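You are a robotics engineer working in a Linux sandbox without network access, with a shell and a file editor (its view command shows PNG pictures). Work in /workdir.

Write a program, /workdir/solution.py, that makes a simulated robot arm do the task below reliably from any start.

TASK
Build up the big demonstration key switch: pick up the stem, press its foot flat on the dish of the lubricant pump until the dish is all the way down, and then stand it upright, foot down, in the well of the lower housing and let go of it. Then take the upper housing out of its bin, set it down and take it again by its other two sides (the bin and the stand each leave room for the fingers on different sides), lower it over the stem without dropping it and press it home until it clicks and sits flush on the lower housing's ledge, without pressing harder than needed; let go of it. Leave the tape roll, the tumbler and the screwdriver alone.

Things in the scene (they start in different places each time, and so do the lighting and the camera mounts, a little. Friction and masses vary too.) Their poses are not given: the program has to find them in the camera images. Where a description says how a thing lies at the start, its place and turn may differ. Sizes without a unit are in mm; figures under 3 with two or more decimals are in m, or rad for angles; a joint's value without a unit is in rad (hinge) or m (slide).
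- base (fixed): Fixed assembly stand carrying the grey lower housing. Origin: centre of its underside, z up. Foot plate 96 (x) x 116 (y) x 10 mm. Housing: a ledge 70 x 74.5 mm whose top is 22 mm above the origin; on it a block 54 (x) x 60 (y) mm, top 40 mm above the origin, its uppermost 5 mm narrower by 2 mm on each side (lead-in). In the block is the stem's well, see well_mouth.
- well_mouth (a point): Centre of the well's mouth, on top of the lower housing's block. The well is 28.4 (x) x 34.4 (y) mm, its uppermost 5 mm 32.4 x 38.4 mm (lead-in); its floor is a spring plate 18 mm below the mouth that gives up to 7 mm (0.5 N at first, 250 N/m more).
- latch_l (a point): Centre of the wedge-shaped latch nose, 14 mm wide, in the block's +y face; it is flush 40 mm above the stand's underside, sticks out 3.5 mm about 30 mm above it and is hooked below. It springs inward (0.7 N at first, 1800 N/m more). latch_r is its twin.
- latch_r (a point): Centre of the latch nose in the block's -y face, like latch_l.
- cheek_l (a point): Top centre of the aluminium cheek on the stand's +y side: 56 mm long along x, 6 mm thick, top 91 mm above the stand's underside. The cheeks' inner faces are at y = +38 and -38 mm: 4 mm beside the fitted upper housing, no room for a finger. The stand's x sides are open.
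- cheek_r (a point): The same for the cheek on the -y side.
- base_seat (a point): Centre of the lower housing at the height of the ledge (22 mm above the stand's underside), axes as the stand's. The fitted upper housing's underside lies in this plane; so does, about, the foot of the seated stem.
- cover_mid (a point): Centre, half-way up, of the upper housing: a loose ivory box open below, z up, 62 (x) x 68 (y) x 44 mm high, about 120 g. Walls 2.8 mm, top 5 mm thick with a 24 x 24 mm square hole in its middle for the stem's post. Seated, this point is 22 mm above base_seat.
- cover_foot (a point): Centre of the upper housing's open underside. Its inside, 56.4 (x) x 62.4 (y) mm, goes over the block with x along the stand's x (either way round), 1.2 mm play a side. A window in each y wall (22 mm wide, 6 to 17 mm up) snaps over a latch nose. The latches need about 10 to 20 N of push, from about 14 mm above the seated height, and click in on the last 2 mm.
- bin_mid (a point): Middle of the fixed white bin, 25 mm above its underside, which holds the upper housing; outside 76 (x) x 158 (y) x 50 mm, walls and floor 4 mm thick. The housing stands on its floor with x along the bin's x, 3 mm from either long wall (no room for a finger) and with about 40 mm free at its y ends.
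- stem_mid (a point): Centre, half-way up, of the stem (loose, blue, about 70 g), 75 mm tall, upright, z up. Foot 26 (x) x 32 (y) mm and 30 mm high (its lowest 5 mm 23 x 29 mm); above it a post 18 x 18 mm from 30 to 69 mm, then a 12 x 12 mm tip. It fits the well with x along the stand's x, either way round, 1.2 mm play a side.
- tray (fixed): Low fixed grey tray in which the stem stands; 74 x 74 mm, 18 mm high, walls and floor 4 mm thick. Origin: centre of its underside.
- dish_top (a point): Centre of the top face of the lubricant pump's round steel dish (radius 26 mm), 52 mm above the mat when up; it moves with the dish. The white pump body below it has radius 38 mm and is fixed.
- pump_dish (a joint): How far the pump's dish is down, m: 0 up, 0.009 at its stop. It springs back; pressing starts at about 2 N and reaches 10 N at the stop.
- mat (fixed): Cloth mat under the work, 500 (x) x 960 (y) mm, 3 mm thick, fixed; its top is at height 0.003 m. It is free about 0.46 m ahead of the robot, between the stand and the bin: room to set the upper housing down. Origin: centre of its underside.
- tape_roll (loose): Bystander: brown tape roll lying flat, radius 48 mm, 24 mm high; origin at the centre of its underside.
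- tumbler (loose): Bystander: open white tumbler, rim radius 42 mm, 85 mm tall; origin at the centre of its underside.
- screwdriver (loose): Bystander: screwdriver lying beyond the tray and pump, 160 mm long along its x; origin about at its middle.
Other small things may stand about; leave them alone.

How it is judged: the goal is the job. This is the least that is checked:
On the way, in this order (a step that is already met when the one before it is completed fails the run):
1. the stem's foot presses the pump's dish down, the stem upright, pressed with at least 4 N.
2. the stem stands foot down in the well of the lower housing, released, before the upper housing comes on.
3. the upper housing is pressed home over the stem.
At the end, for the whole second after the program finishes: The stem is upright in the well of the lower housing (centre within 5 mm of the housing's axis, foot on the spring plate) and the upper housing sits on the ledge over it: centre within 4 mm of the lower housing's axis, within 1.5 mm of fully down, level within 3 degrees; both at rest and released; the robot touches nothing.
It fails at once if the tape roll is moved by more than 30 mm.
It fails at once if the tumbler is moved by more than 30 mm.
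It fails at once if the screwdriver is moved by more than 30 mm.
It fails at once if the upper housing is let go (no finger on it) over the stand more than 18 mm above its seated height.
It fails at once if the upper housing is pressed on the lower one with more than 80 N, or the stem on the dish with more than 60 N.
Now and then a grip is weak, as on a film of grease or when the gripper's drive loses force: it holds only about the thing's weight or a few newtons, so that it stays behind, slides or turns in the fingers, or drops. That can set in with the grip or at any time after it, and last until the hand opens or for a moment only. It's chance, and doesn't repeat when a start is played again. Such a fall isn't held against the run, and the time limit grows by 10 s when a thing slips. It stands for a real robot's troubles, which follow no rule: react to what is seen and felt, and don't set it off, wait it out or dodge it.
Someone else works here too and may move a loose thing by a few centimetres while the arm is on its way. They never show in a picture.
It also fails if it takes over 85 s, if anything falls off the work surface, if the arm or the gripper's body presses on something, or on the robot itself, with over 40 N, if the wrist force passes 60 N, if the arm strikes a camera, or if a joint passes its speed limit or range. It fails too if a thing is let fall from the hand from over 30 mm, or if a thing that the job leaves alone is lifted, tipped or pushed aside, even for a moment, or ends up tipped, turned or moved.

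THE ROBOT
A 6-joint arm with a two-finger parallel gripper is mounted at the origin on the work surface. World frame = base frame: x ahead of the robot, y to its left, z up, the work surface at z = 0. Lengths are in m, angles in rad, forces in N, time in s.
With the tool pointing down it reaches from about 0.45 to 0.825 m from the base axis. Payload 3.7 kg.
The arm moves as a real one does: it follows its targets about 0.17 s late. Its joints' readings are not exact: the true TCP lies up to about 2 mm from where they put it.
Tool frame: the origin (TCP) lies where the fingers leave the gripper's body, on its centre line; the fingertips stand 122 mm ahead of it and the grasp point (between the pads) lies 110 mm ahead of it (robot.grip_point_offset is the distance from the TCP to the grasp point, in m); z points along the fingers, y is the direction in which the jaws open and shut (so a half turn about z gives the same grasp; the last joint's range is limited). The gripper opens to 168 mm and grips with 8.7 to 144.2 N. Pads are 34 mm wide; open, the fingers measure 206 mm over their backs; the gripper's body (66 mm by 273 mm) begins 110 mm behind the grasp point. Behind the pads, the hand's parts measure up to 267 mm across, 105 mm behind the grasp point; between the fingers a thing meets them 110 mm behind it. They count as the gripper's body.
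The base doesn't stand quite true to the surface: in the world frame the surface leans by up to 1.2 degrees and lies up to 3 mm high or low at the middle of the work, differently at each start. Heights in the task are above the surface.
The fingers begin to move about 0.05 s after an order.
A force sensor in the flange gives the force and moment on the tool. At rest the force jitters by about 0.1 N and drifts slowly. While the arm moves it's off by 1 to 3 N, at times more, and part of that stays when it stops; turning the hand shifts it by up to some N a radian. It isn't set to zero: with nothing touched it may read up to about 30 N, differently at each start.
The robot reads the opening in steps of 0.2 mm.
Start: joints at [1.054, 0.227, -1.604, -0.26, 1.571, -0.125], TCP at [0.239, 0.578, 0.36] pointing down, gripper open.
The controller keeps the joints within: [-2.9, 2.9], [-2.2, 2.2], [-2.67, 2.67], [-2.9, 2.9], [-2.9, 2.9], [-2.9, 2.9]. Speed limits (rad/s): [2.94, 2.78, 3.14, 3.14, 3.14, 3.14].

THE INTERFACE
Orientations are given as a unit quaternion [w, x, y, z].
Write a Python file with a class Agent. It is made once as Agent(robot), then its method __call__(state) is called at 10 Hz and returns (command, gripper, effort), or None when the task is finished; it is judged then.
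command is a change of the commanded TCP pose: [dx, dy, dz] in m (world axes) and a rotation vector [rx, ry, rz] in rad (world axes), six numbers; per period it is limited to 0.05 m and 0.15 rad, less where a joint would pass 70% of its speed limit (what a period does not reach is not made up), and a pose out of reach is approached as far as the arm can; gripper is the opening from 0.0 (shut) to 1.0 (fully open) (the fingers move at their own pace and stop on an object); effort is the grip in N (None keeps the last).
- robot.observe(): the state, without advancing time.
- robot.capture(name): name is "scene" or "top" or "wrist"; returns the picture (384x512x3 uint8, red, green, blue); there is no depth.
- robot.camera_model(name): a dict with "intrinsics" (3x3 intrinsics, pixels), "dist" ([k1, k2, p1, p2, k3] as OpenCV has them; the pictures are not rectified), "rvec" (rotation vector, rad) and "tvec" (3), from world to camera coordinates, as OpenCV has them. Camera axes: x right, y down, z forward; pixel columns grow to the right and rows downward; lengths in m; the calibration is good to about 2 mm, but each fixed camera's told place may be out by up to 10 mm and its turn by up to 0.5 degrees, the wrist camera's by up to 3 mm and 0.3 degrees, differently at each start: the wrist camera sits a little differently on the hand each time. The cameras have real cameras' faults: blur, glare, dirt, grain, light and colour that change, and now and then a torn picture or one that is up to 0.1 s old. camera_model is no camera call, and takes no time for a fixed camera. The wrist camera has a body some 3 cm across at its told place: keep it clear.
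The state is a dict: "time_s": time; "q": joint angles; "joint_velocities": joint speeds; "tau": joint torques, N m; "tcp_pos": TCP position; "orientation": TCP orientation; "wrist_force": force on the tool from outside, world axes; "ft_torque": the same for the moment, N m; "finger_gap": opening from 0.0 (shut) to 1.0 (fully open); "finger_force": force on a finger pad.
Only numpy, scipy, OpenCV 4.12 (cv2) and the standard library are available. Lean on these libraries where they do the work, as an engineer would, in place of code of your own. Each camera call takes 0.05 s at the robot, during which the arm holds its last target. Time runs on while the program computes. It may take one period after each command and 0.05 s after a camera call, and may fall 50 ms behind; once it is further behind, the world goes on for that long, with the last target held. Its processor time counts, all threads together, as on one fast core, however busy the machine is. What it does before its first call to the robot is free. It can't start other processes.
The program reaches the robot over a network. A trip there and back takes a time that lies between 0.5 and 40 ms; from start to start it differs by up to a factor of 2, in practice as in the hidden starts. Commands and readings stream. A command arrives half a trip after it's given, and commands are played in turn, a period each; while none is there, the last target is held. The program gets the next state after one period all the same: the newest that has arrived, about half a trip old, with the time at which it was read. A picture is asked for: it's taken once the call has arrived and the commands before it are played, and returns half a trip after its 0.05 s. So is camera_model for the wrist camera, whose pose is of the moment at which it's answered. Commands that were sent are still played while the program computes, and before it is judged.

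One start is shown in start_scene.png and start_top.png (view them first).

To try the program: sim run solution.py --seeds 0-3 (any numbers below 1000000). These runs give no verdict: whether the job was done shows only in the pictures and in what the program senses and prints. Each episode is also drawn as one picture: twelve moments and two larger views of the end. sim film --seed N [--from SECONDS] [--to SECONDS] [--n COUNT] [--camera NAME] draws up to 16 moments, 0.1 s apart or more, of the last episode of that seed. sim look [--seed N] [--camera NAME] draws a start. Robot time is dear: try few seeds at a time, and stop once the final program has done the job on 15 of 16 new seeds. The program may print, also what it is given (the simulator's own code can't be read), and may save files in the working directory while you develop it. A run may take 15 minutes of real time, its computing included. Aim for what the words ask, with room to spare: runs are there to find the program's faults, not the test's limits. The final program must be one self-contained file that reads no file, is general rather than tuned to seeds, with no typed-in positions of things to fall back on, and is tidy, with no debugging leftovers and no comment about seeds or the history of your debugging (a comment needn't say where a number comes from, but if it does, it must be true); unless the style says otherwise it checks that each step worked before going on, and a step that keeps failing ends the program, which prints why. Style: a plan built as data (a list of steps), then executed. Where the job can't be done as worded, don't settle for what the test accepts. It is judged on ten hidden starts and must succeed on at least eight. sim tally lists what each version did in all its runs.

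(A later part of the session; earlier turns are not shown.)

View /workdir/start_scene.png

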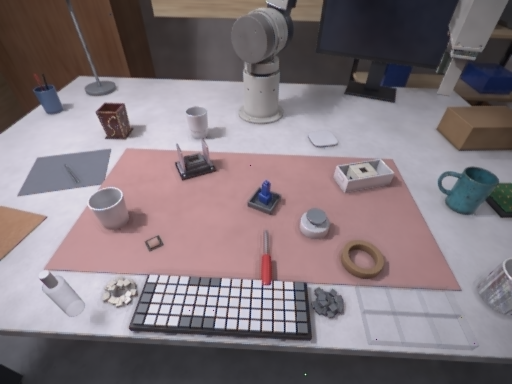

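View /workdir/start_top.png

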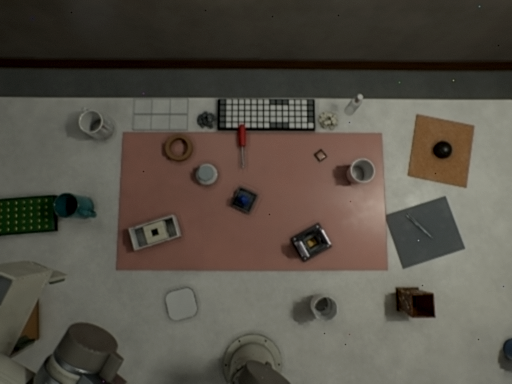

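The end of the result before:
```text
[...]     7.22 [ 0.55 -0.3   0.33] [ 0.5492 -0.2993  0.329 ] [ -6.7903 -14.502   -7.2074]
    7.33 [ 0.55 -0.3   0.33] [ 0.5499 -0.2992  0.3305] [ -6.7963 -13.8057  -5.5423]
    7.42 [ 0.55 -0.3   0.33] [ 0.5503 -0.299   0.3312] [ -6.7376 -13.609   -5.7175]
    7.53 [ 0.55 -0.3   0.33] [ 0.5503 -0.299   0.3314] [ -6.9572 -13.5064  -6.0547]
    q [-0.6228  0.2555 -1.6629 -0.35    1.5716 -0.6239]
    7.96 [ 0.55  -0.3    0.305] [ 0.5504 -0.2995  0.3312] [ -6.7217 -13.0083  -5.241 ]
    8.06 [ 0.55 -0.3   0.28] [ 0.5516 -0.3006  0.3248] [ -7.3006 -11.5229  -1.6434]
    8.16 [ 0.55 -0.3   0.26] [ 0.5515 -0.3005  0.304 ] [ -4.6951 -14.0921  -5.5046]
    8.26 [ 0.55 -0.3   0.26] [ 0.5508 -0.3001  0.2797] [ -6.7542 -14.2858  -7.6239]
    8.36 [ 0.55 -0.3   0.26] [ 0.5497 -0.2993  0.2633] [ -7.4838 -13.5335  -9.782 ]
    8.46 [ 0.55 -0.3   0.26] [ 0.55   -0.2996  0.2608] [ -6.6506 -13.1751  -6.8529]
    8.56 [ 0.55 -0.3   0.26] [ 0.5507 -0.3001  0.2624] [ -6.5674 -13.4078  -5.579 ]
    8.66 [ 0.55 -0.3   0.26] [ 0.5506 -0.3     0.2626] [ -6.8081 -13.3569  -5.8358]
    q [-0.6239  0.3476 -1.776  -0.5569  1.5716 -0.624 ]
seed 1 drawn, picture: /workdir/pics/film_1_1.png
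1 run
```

```bash
cd /workdir; python3 -c "
import cv2,numpy as np,pickle
L=pickle.load(open('data/probe.pkl','rb'))
w=[l for l in L if l[0]=='wrist']
ims=[l[1][...,::-1] for l in w]
for l in w: print(l[1].mean(), l[3]['time_s'])
ims=[ims[i] for i in (1,3,5,7,9,10)]
cv2.imwrite('m.png',cv2.resize(np.vstack([np.hstack(ims[i:i+2]) for i in (0,2,4)]),None,fx=1.5,fy=1.5,interpolation=cv2.INTER_CUBIC))"
```

View /workdir/m.png

View /workdir/pics/film_1_1.png

```text
41.196724785698784 0.225
42.28822665744357 2.525
42.281495836046005 2.6167
41.995754665798614 4.1583
44.314332750108505 4.25
44.21659172905816 5.8917
40.90733506944444 5.9833
47.47305806477865 7.625
47.50609673394097 7.7167
47.61786227756076 8.75
45.52295939127604 8.8417
```

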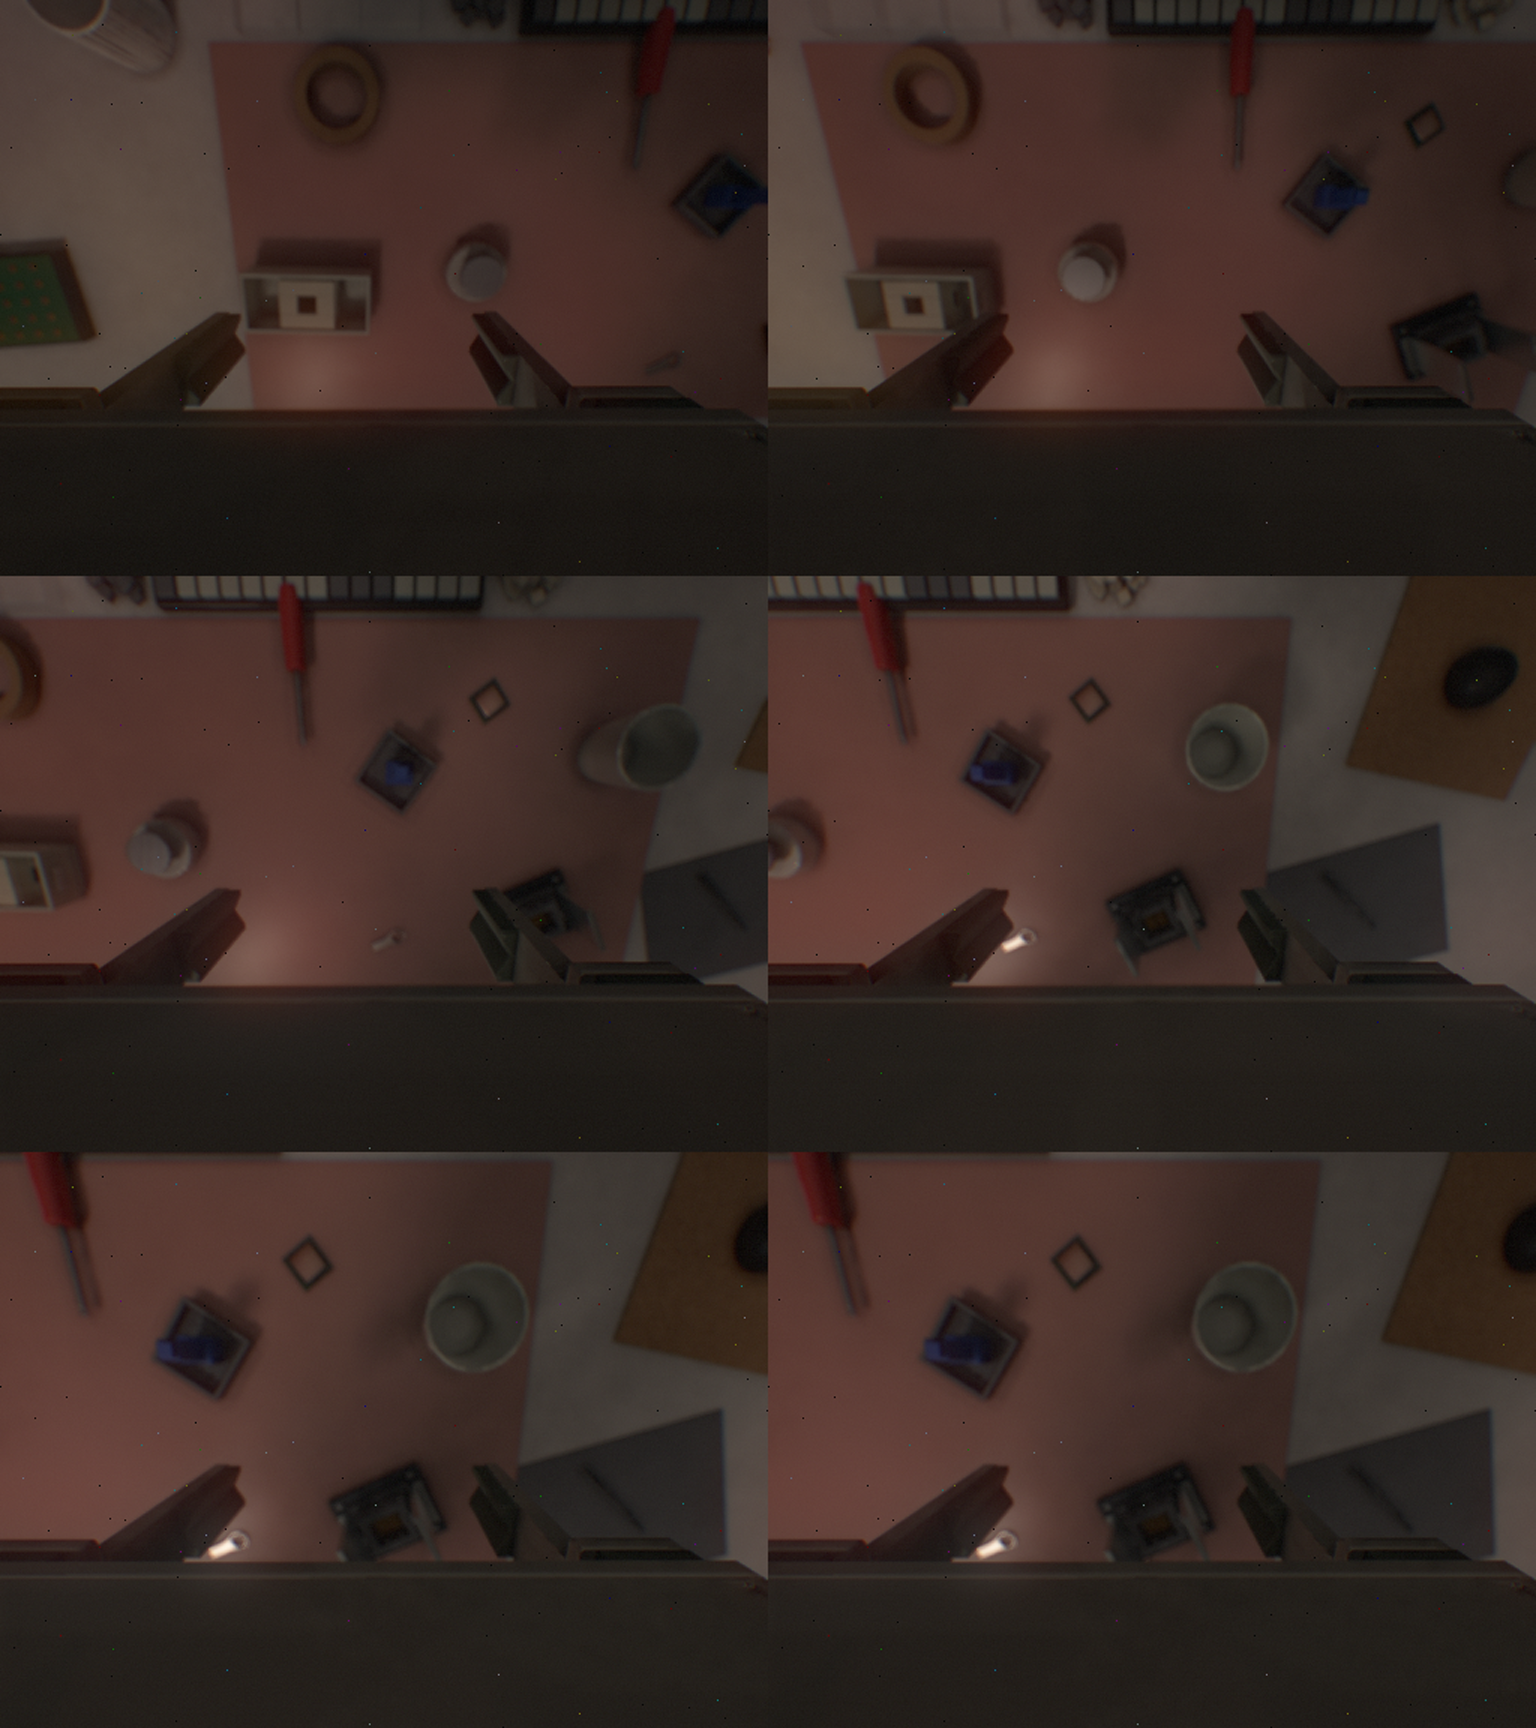

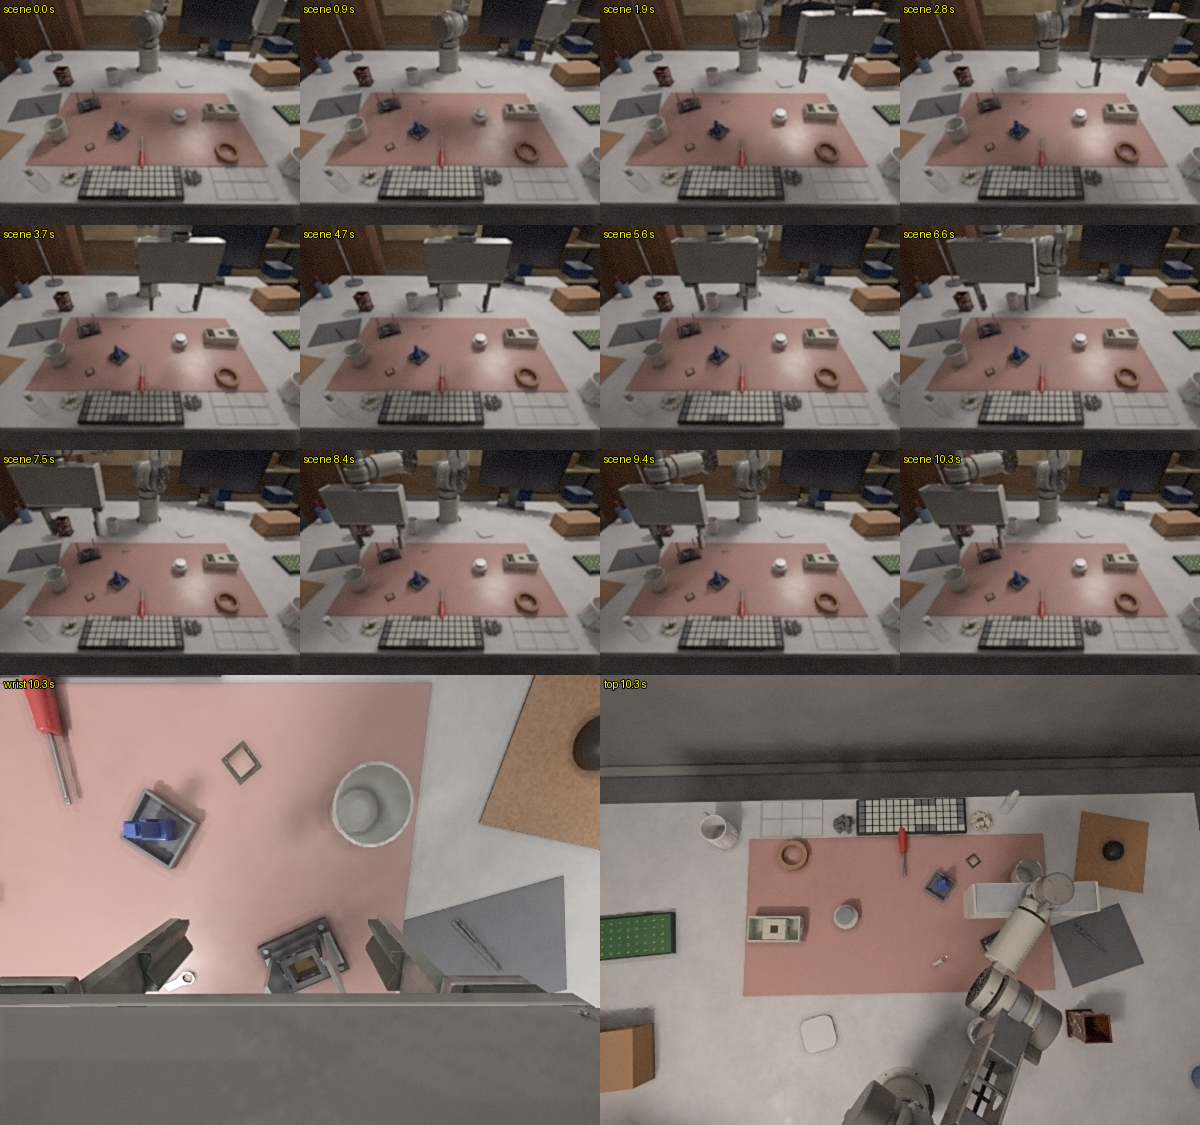

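```bash
cd /workdir; cat > dev/grab.py <<'E'
import pickle,glob
class Agent:
    def __init__(s,r): s.r=r
    def __call__(s,st):
        d={n:([s.r.capture(n) for _ in range(3 if n=='top' else 1)],s.r.camera_model(n)) for n in('top','scene','wrist')}
        d['st']=s.r.observe()
        pickle.dump(d,open('/workdir/data/start_%02d.pkl'%len(glob.glob('/workdir/data/start_*')),'wb'))
E
sim run dev/grab.py --seeds 0-23 | tail -5; ls data
python3 -c "
import cv2,numpy as np,pickle,glob
from scipy.spatial.transform import Rotation as Rot
np.set_printoptions(precision=4,suppress=True,linewidth=150)
def cit(m,st):
    R=Rot.from_quat(st['orientation'],scalar_first=True);Rc=cv2.Rodrigues(m['rvec'])[0];c=-Rc.T@m['tvec']
    return R.inv().apply(c-st['tcp_pos']),(R.inv()*Rot.from_matrix(Rc.T)).as_rotvec()
for n,im,m,st in pickle.load(open('data/probe.pkl','rb')):
    if n=='wrist': print(*cit(m,st))
out=[]
for f in sorted(glob.glob('data/start_*')):
    d=pickle.load(open(f,'rb'));print(f,*cit(d['wrist'][1],d['st']),d['wrist'][1]['intrinsics'][0,0],d['wrist'][0][0].mean())
    ims,m=d['top']
    X,Y=np.meshgrid(np.arange(.92,.32,-.0025),np.arange(.55,-.55,-.0025),indexing='ij')
    uv=cv2.projectPoints(np.stack([X,Y,0*X+.02],-1).reshape(-1,3),m['rvec'],m['tvec'],m['intrinsics'],m['dist'])[0].reshape(*X.shape,2).astype('f4')
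    out.append(cv2.remap(np.median(ims,0).astype('u1')[...,::-1].copy(),uv,None,cv2.INTER_CUBIC))
cv2.imwrite('m.png',np.vstack([np.hstack(out[i:i+4]) for i in range(0,24,4)]))"
```

View /workdir/m.png

```text
seed 22: ran (1.77 s)
  peaks (forces smoothed over 0.04 s; joint_speed as a share of its limit): {'wrist_N': 0.03, 'joint_speed': 0.0}
seed 23: ran (1.76 s)
  peaks (forces smoothed over 0.04 s; joint_speed as a share of its limit): {'wrist_N': 0.04, 'joint_speed': 0.0}
24 run
probe.pkl
start_00.pkl
start_01.pkl
start_02.pkl
start_03.pkl
start_04.pkl
start_05.pkl
start_06.pkl
start_07.pkl
start_08.pkl
start_09.pkl
start_10.pkl
start_11.pkl
start_12.pkl
start_13.pkl
start_14.pkl
start_15.pkl
start_16.pkl
start_17.pkl
start_18.pkl
start_19.pkl
start_20.pkl
start_21.pkl
start_22.pkl
start_23.pkl
[ 0.1016  0.0177 -0.0985] [-0.2328 -0.2317  1.5584]
[ 0.1016  0.0177 -0.0985] [-0.2328 -0.2317  1.5584]
[ 0.1016  0.0177 -0.0985] [-0.2328 -0.2317  1.5584]
[ 0.1016  0.0177 -0.0985] [-0.2327 -0.2317  1.5584]
[ 0.1016  0.0177 -0.0985] [-0.2327 -0.2317  1.5584]
[ 0.1016  0.0177 -0.0985] [-0.2328 -0.2317  1.5584]
[ 0.1016  0.0177 -0.0985] [-0.2328 -0.2317  1.5584]
[ 0.1016  0.0177 -0.0985] [-0.2328 -0.2317  1.5584]
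[ 0.1016  0.0177 -0.0985] [-0.2328 -0.2317  1.5584]
[ 0.1016  0.0177 -0.0985] [-0.2328 -0.2317  1.5584]
[ 0.1016  0.0177 -0.0985] [-0.2328 -0.2317  1.5584]
data/start_00.pkl [ 0.1016  0.0177 -0.0985] [-0.2328 -0.2317  1.5584] 214.81066666666666 41.10274420844184
data/start_01.pkl [ 0.1016  0.0177 -0.0985] [-0.2328 -0.2317  1.5584] 214.81066666666666 68.16318088107639
data/start_02.pkl [ 0.1016  0.0177 -0.0985] [-0.2328 -0.2317  1.5584] 214.81066666666666 88.81106906467014
data/start_03.pkl [ 0.1016  0.0177 -0.0985] [-0.2328 -0.2317  1.5584] 214.81066666666666 115.19359503851996
data/start_04.pkl [ 0.1016  0.0177 -0.0985] [-0.2328 -0.2317  1.5584] 214.81066666666666 86.41445075141058
data/start_05.pkl [ 0.1016  0.0177 -0.0985] [-0.2328 -0.2317  1.5584] 214.81066666666666 87.33837042914496
data/start_06.pkl [ 0.1016  0.0177 -0.0985] [-0.2328 -0.2317  1.5584] 214.81066666666666 43.95219590928819
data/start_07.pkl [ 0.1016  0.0177 -0.0985] [-0.2328 -0.2317  1.5584] 214.81066666666666 64.1142086452908
data/start_08.pkl [ 0.1016  0.0177 -0.0985] [-0.2328 -0.2317  1.5584] 214.81066666666666 91.3455810546875
data/start_09.pkl [ 0.1016  0.0177 -0.0985] [-0.2328 -0.2317  1.5584] 214.81066666666666 85.84878200954861
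data/start_10.pkl [ 0.1016  0.0177 -0.0985] [-0.2328 -0.2317  1.5584] 214.81066666666666 69.60972595214844
data/start_11.pkl [ 0.1016  0.0177 -0.0985] [-0.2328 -0.2317  1.5584] 214.81066666666666 102.79279920789931
data/start_12.pkl [ 0.1016  0.0177 -0.0985] [-0.2328 -0.2317  1.5584] 214.81066666666666 93.37619188096788
data/start_13.pkl [ 0.1016  0.0177 -0.0985] [-0.2328 -0.2317  1.5584] 214.81066666666666 42.46534389919705
data/start_14.pkl [ 0.1016  0.0177 -0.0985] [-0.2328 -0.2317  1.5584] 214.81066666666666 74.1140848795573
data/start_15.pkl [ 0.1016  0.0177 -0.0985] [-0.2328 -0.2317  1.5584] 214.81066666666666 111.01083374023438
data/start_16.pkl [ 0.1016  0.0177 -0.0985] [-0.2328 -0.2317  1.5584] 214.81066666666666 79.16224839952257
data/start_17.pkl [ 0.1016  0.0177 -0.0985] [-0.2328 -0.2317  1.5584] 214.81066666666666 49.7811533610026
data/start_18.pkl [ 0.1016  0.0177 -0.0985] [-0.2328 -0.2317  1.5584] 214.81066666666666 40.00080702039931
data/start_19.pkl [ 0.1016  0.0177 -0.0985] [-0.2328 -0.2317  1.5584] 214.81066666666666 37.496275160047745
data/start_20.pkl [ 0.1016  0.0177 -0.0985] [-0.2328 -0.2317  1.5584] 214.81066666666666 42.94480217827691
data/start_21.pkl [ 0.1016  0.0177 -0.0985] [-0.2328 -0.2317  1.5584] 214.81066666666666 42.68374464246962
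data/start_22.pkl [ 0.1016  0.0177 -0.0985] [-0.2328 -0.2317  1.5584] 214.81066666666666 42.541810777452255
data/start_23.pkl [ 0.1016  0.0177 -0.0985] [-0.2328 -0.2317  1.5584] 214.81066666666666 156.96133761935764
```

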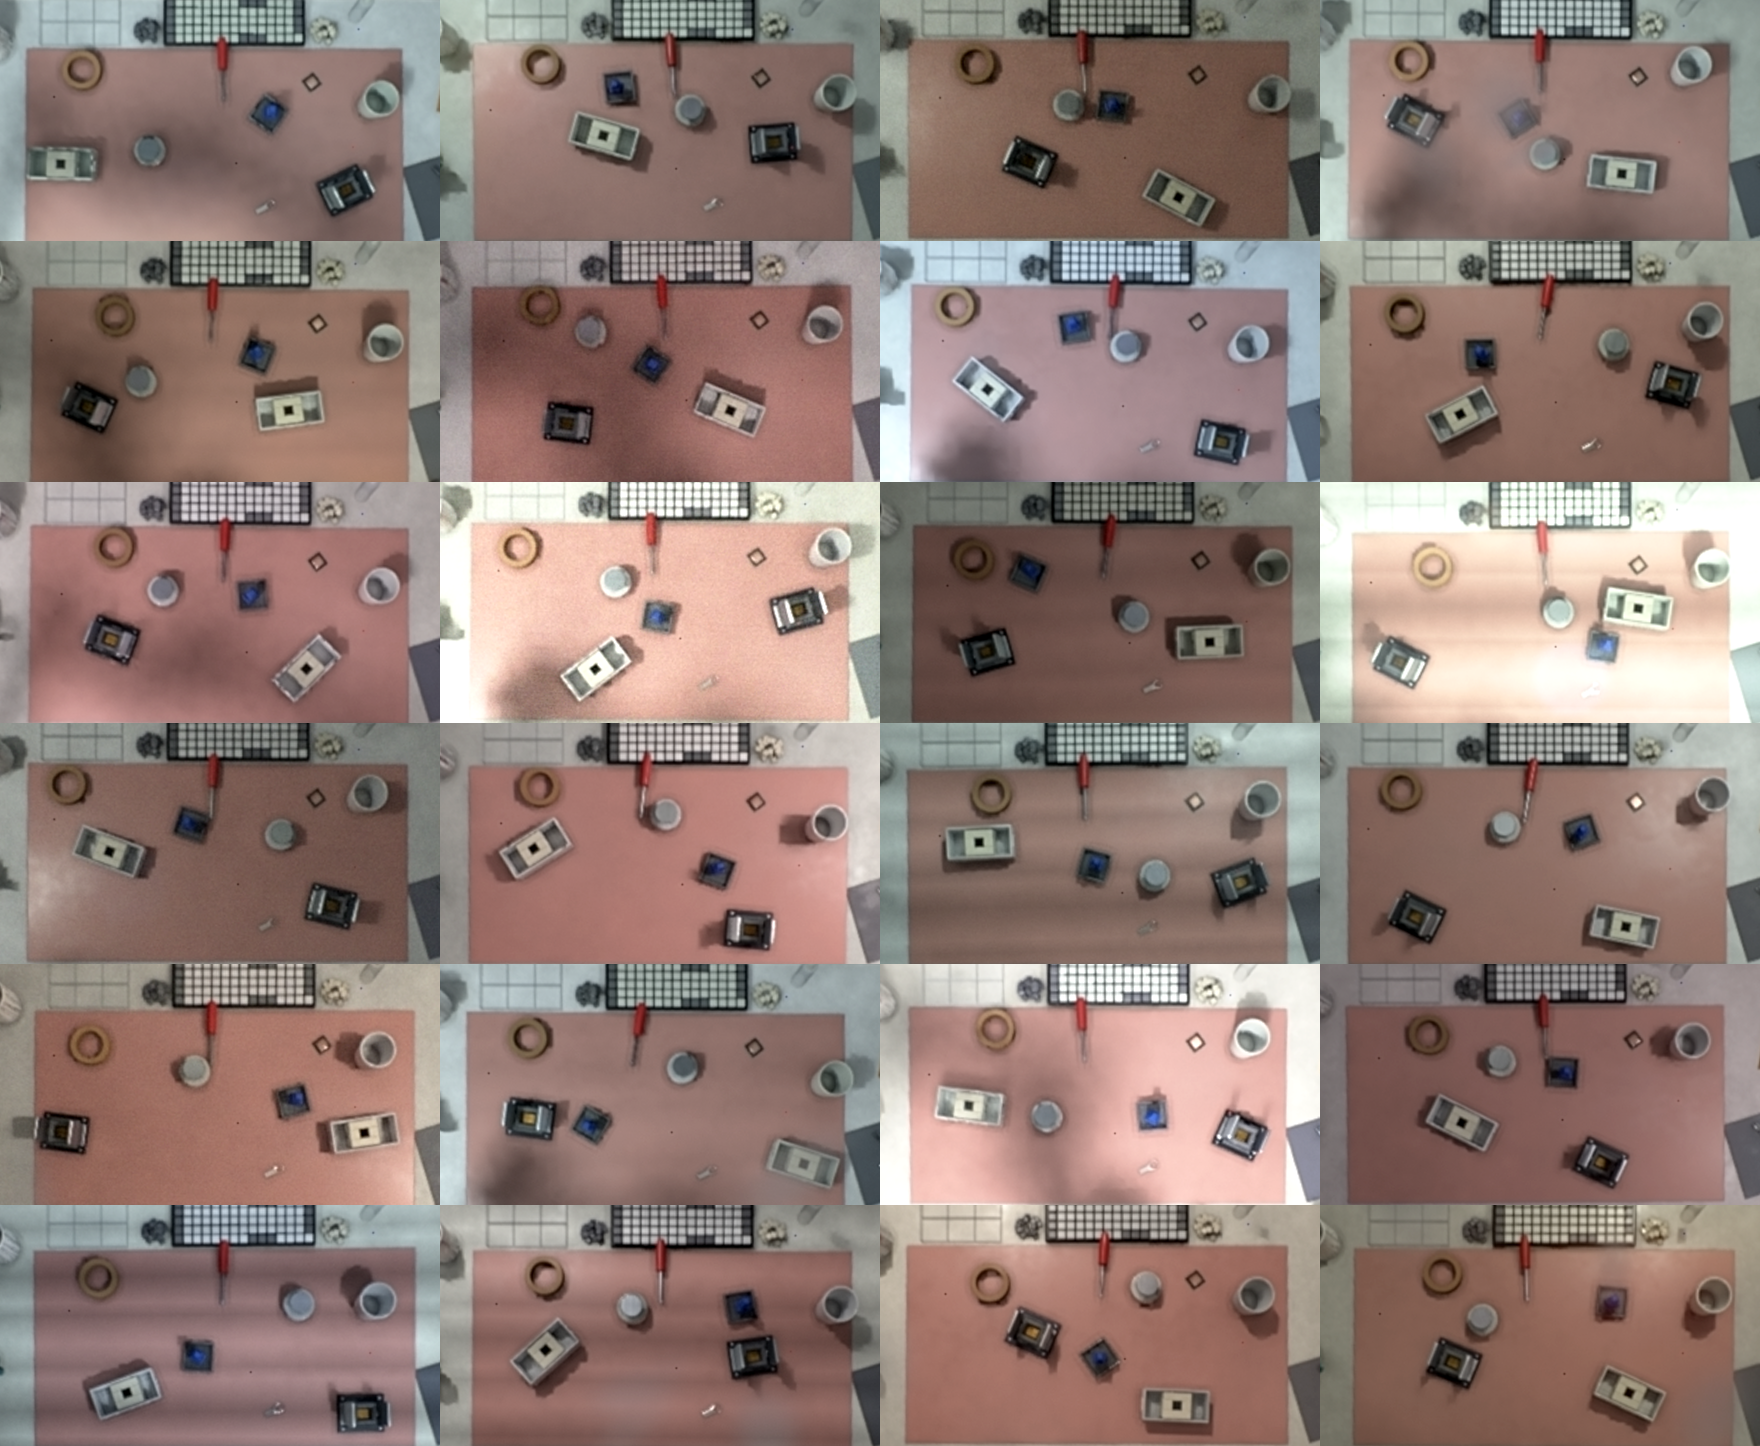

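```bash
cd /workdir; cat > dev/feat.py <<'E'
import cv2,numpy as np,pickle,glob
from scipy import ndimage as ndi
o1=[];o2=[]
for f in sorted(glob.glob('data/start_*')):
    d=pickle.load(open(f,'rb'))
    for cam,out in(('top',o1),('scene',o2)):
        ims,m=d[cam]
        X,Y=np.meshgrid(np.arange(.92,.32,-.0025),np.arange(.55,-.55,-.0025),indexing='ij')
        uv=cv2.projectPoints(np.stack([X,Y,0*X+.02],-1).reshape(-1,3),m['rvec'],m['tvec'],m['intrinsics'],m['dist'])[0].reshape(*X.shape,2).astype('f4')
        im=cv2.remap(np.median(ims,0).astype('u1'),uv,None,cv2.INTER_CUBIC)
        if cam=='scene': out.append(im[...,::-1]); continue
        L=np.log(cv2.GaussianBlur(im.astype('f4'),(0,0),.8)+8)
        bg=np.log(cv2.medianBlur(im,91).astype('f4')+8)
        red=L[...,0]-.5*(L[...,1]+L[...,2])
        mat=np.median(red[60:220,60:380]); 
        out.append(np.repeat(np.clip(128*(1-red/mat)+40,0,255)[...,None],3,2).astype('u1'))
cv2.imwrite('m.png',np.vstack([np.hstack(o1[i:i+4]) for i in range(0,24,4)]))
cv2.imwrite('m2.png',np.vstack([np.hstack(o2[i:i+4]) for i in range(0,24,4)]))
E
python3 dev/feat.py
```

View /workdir/m.png

View /workdir/m2.png

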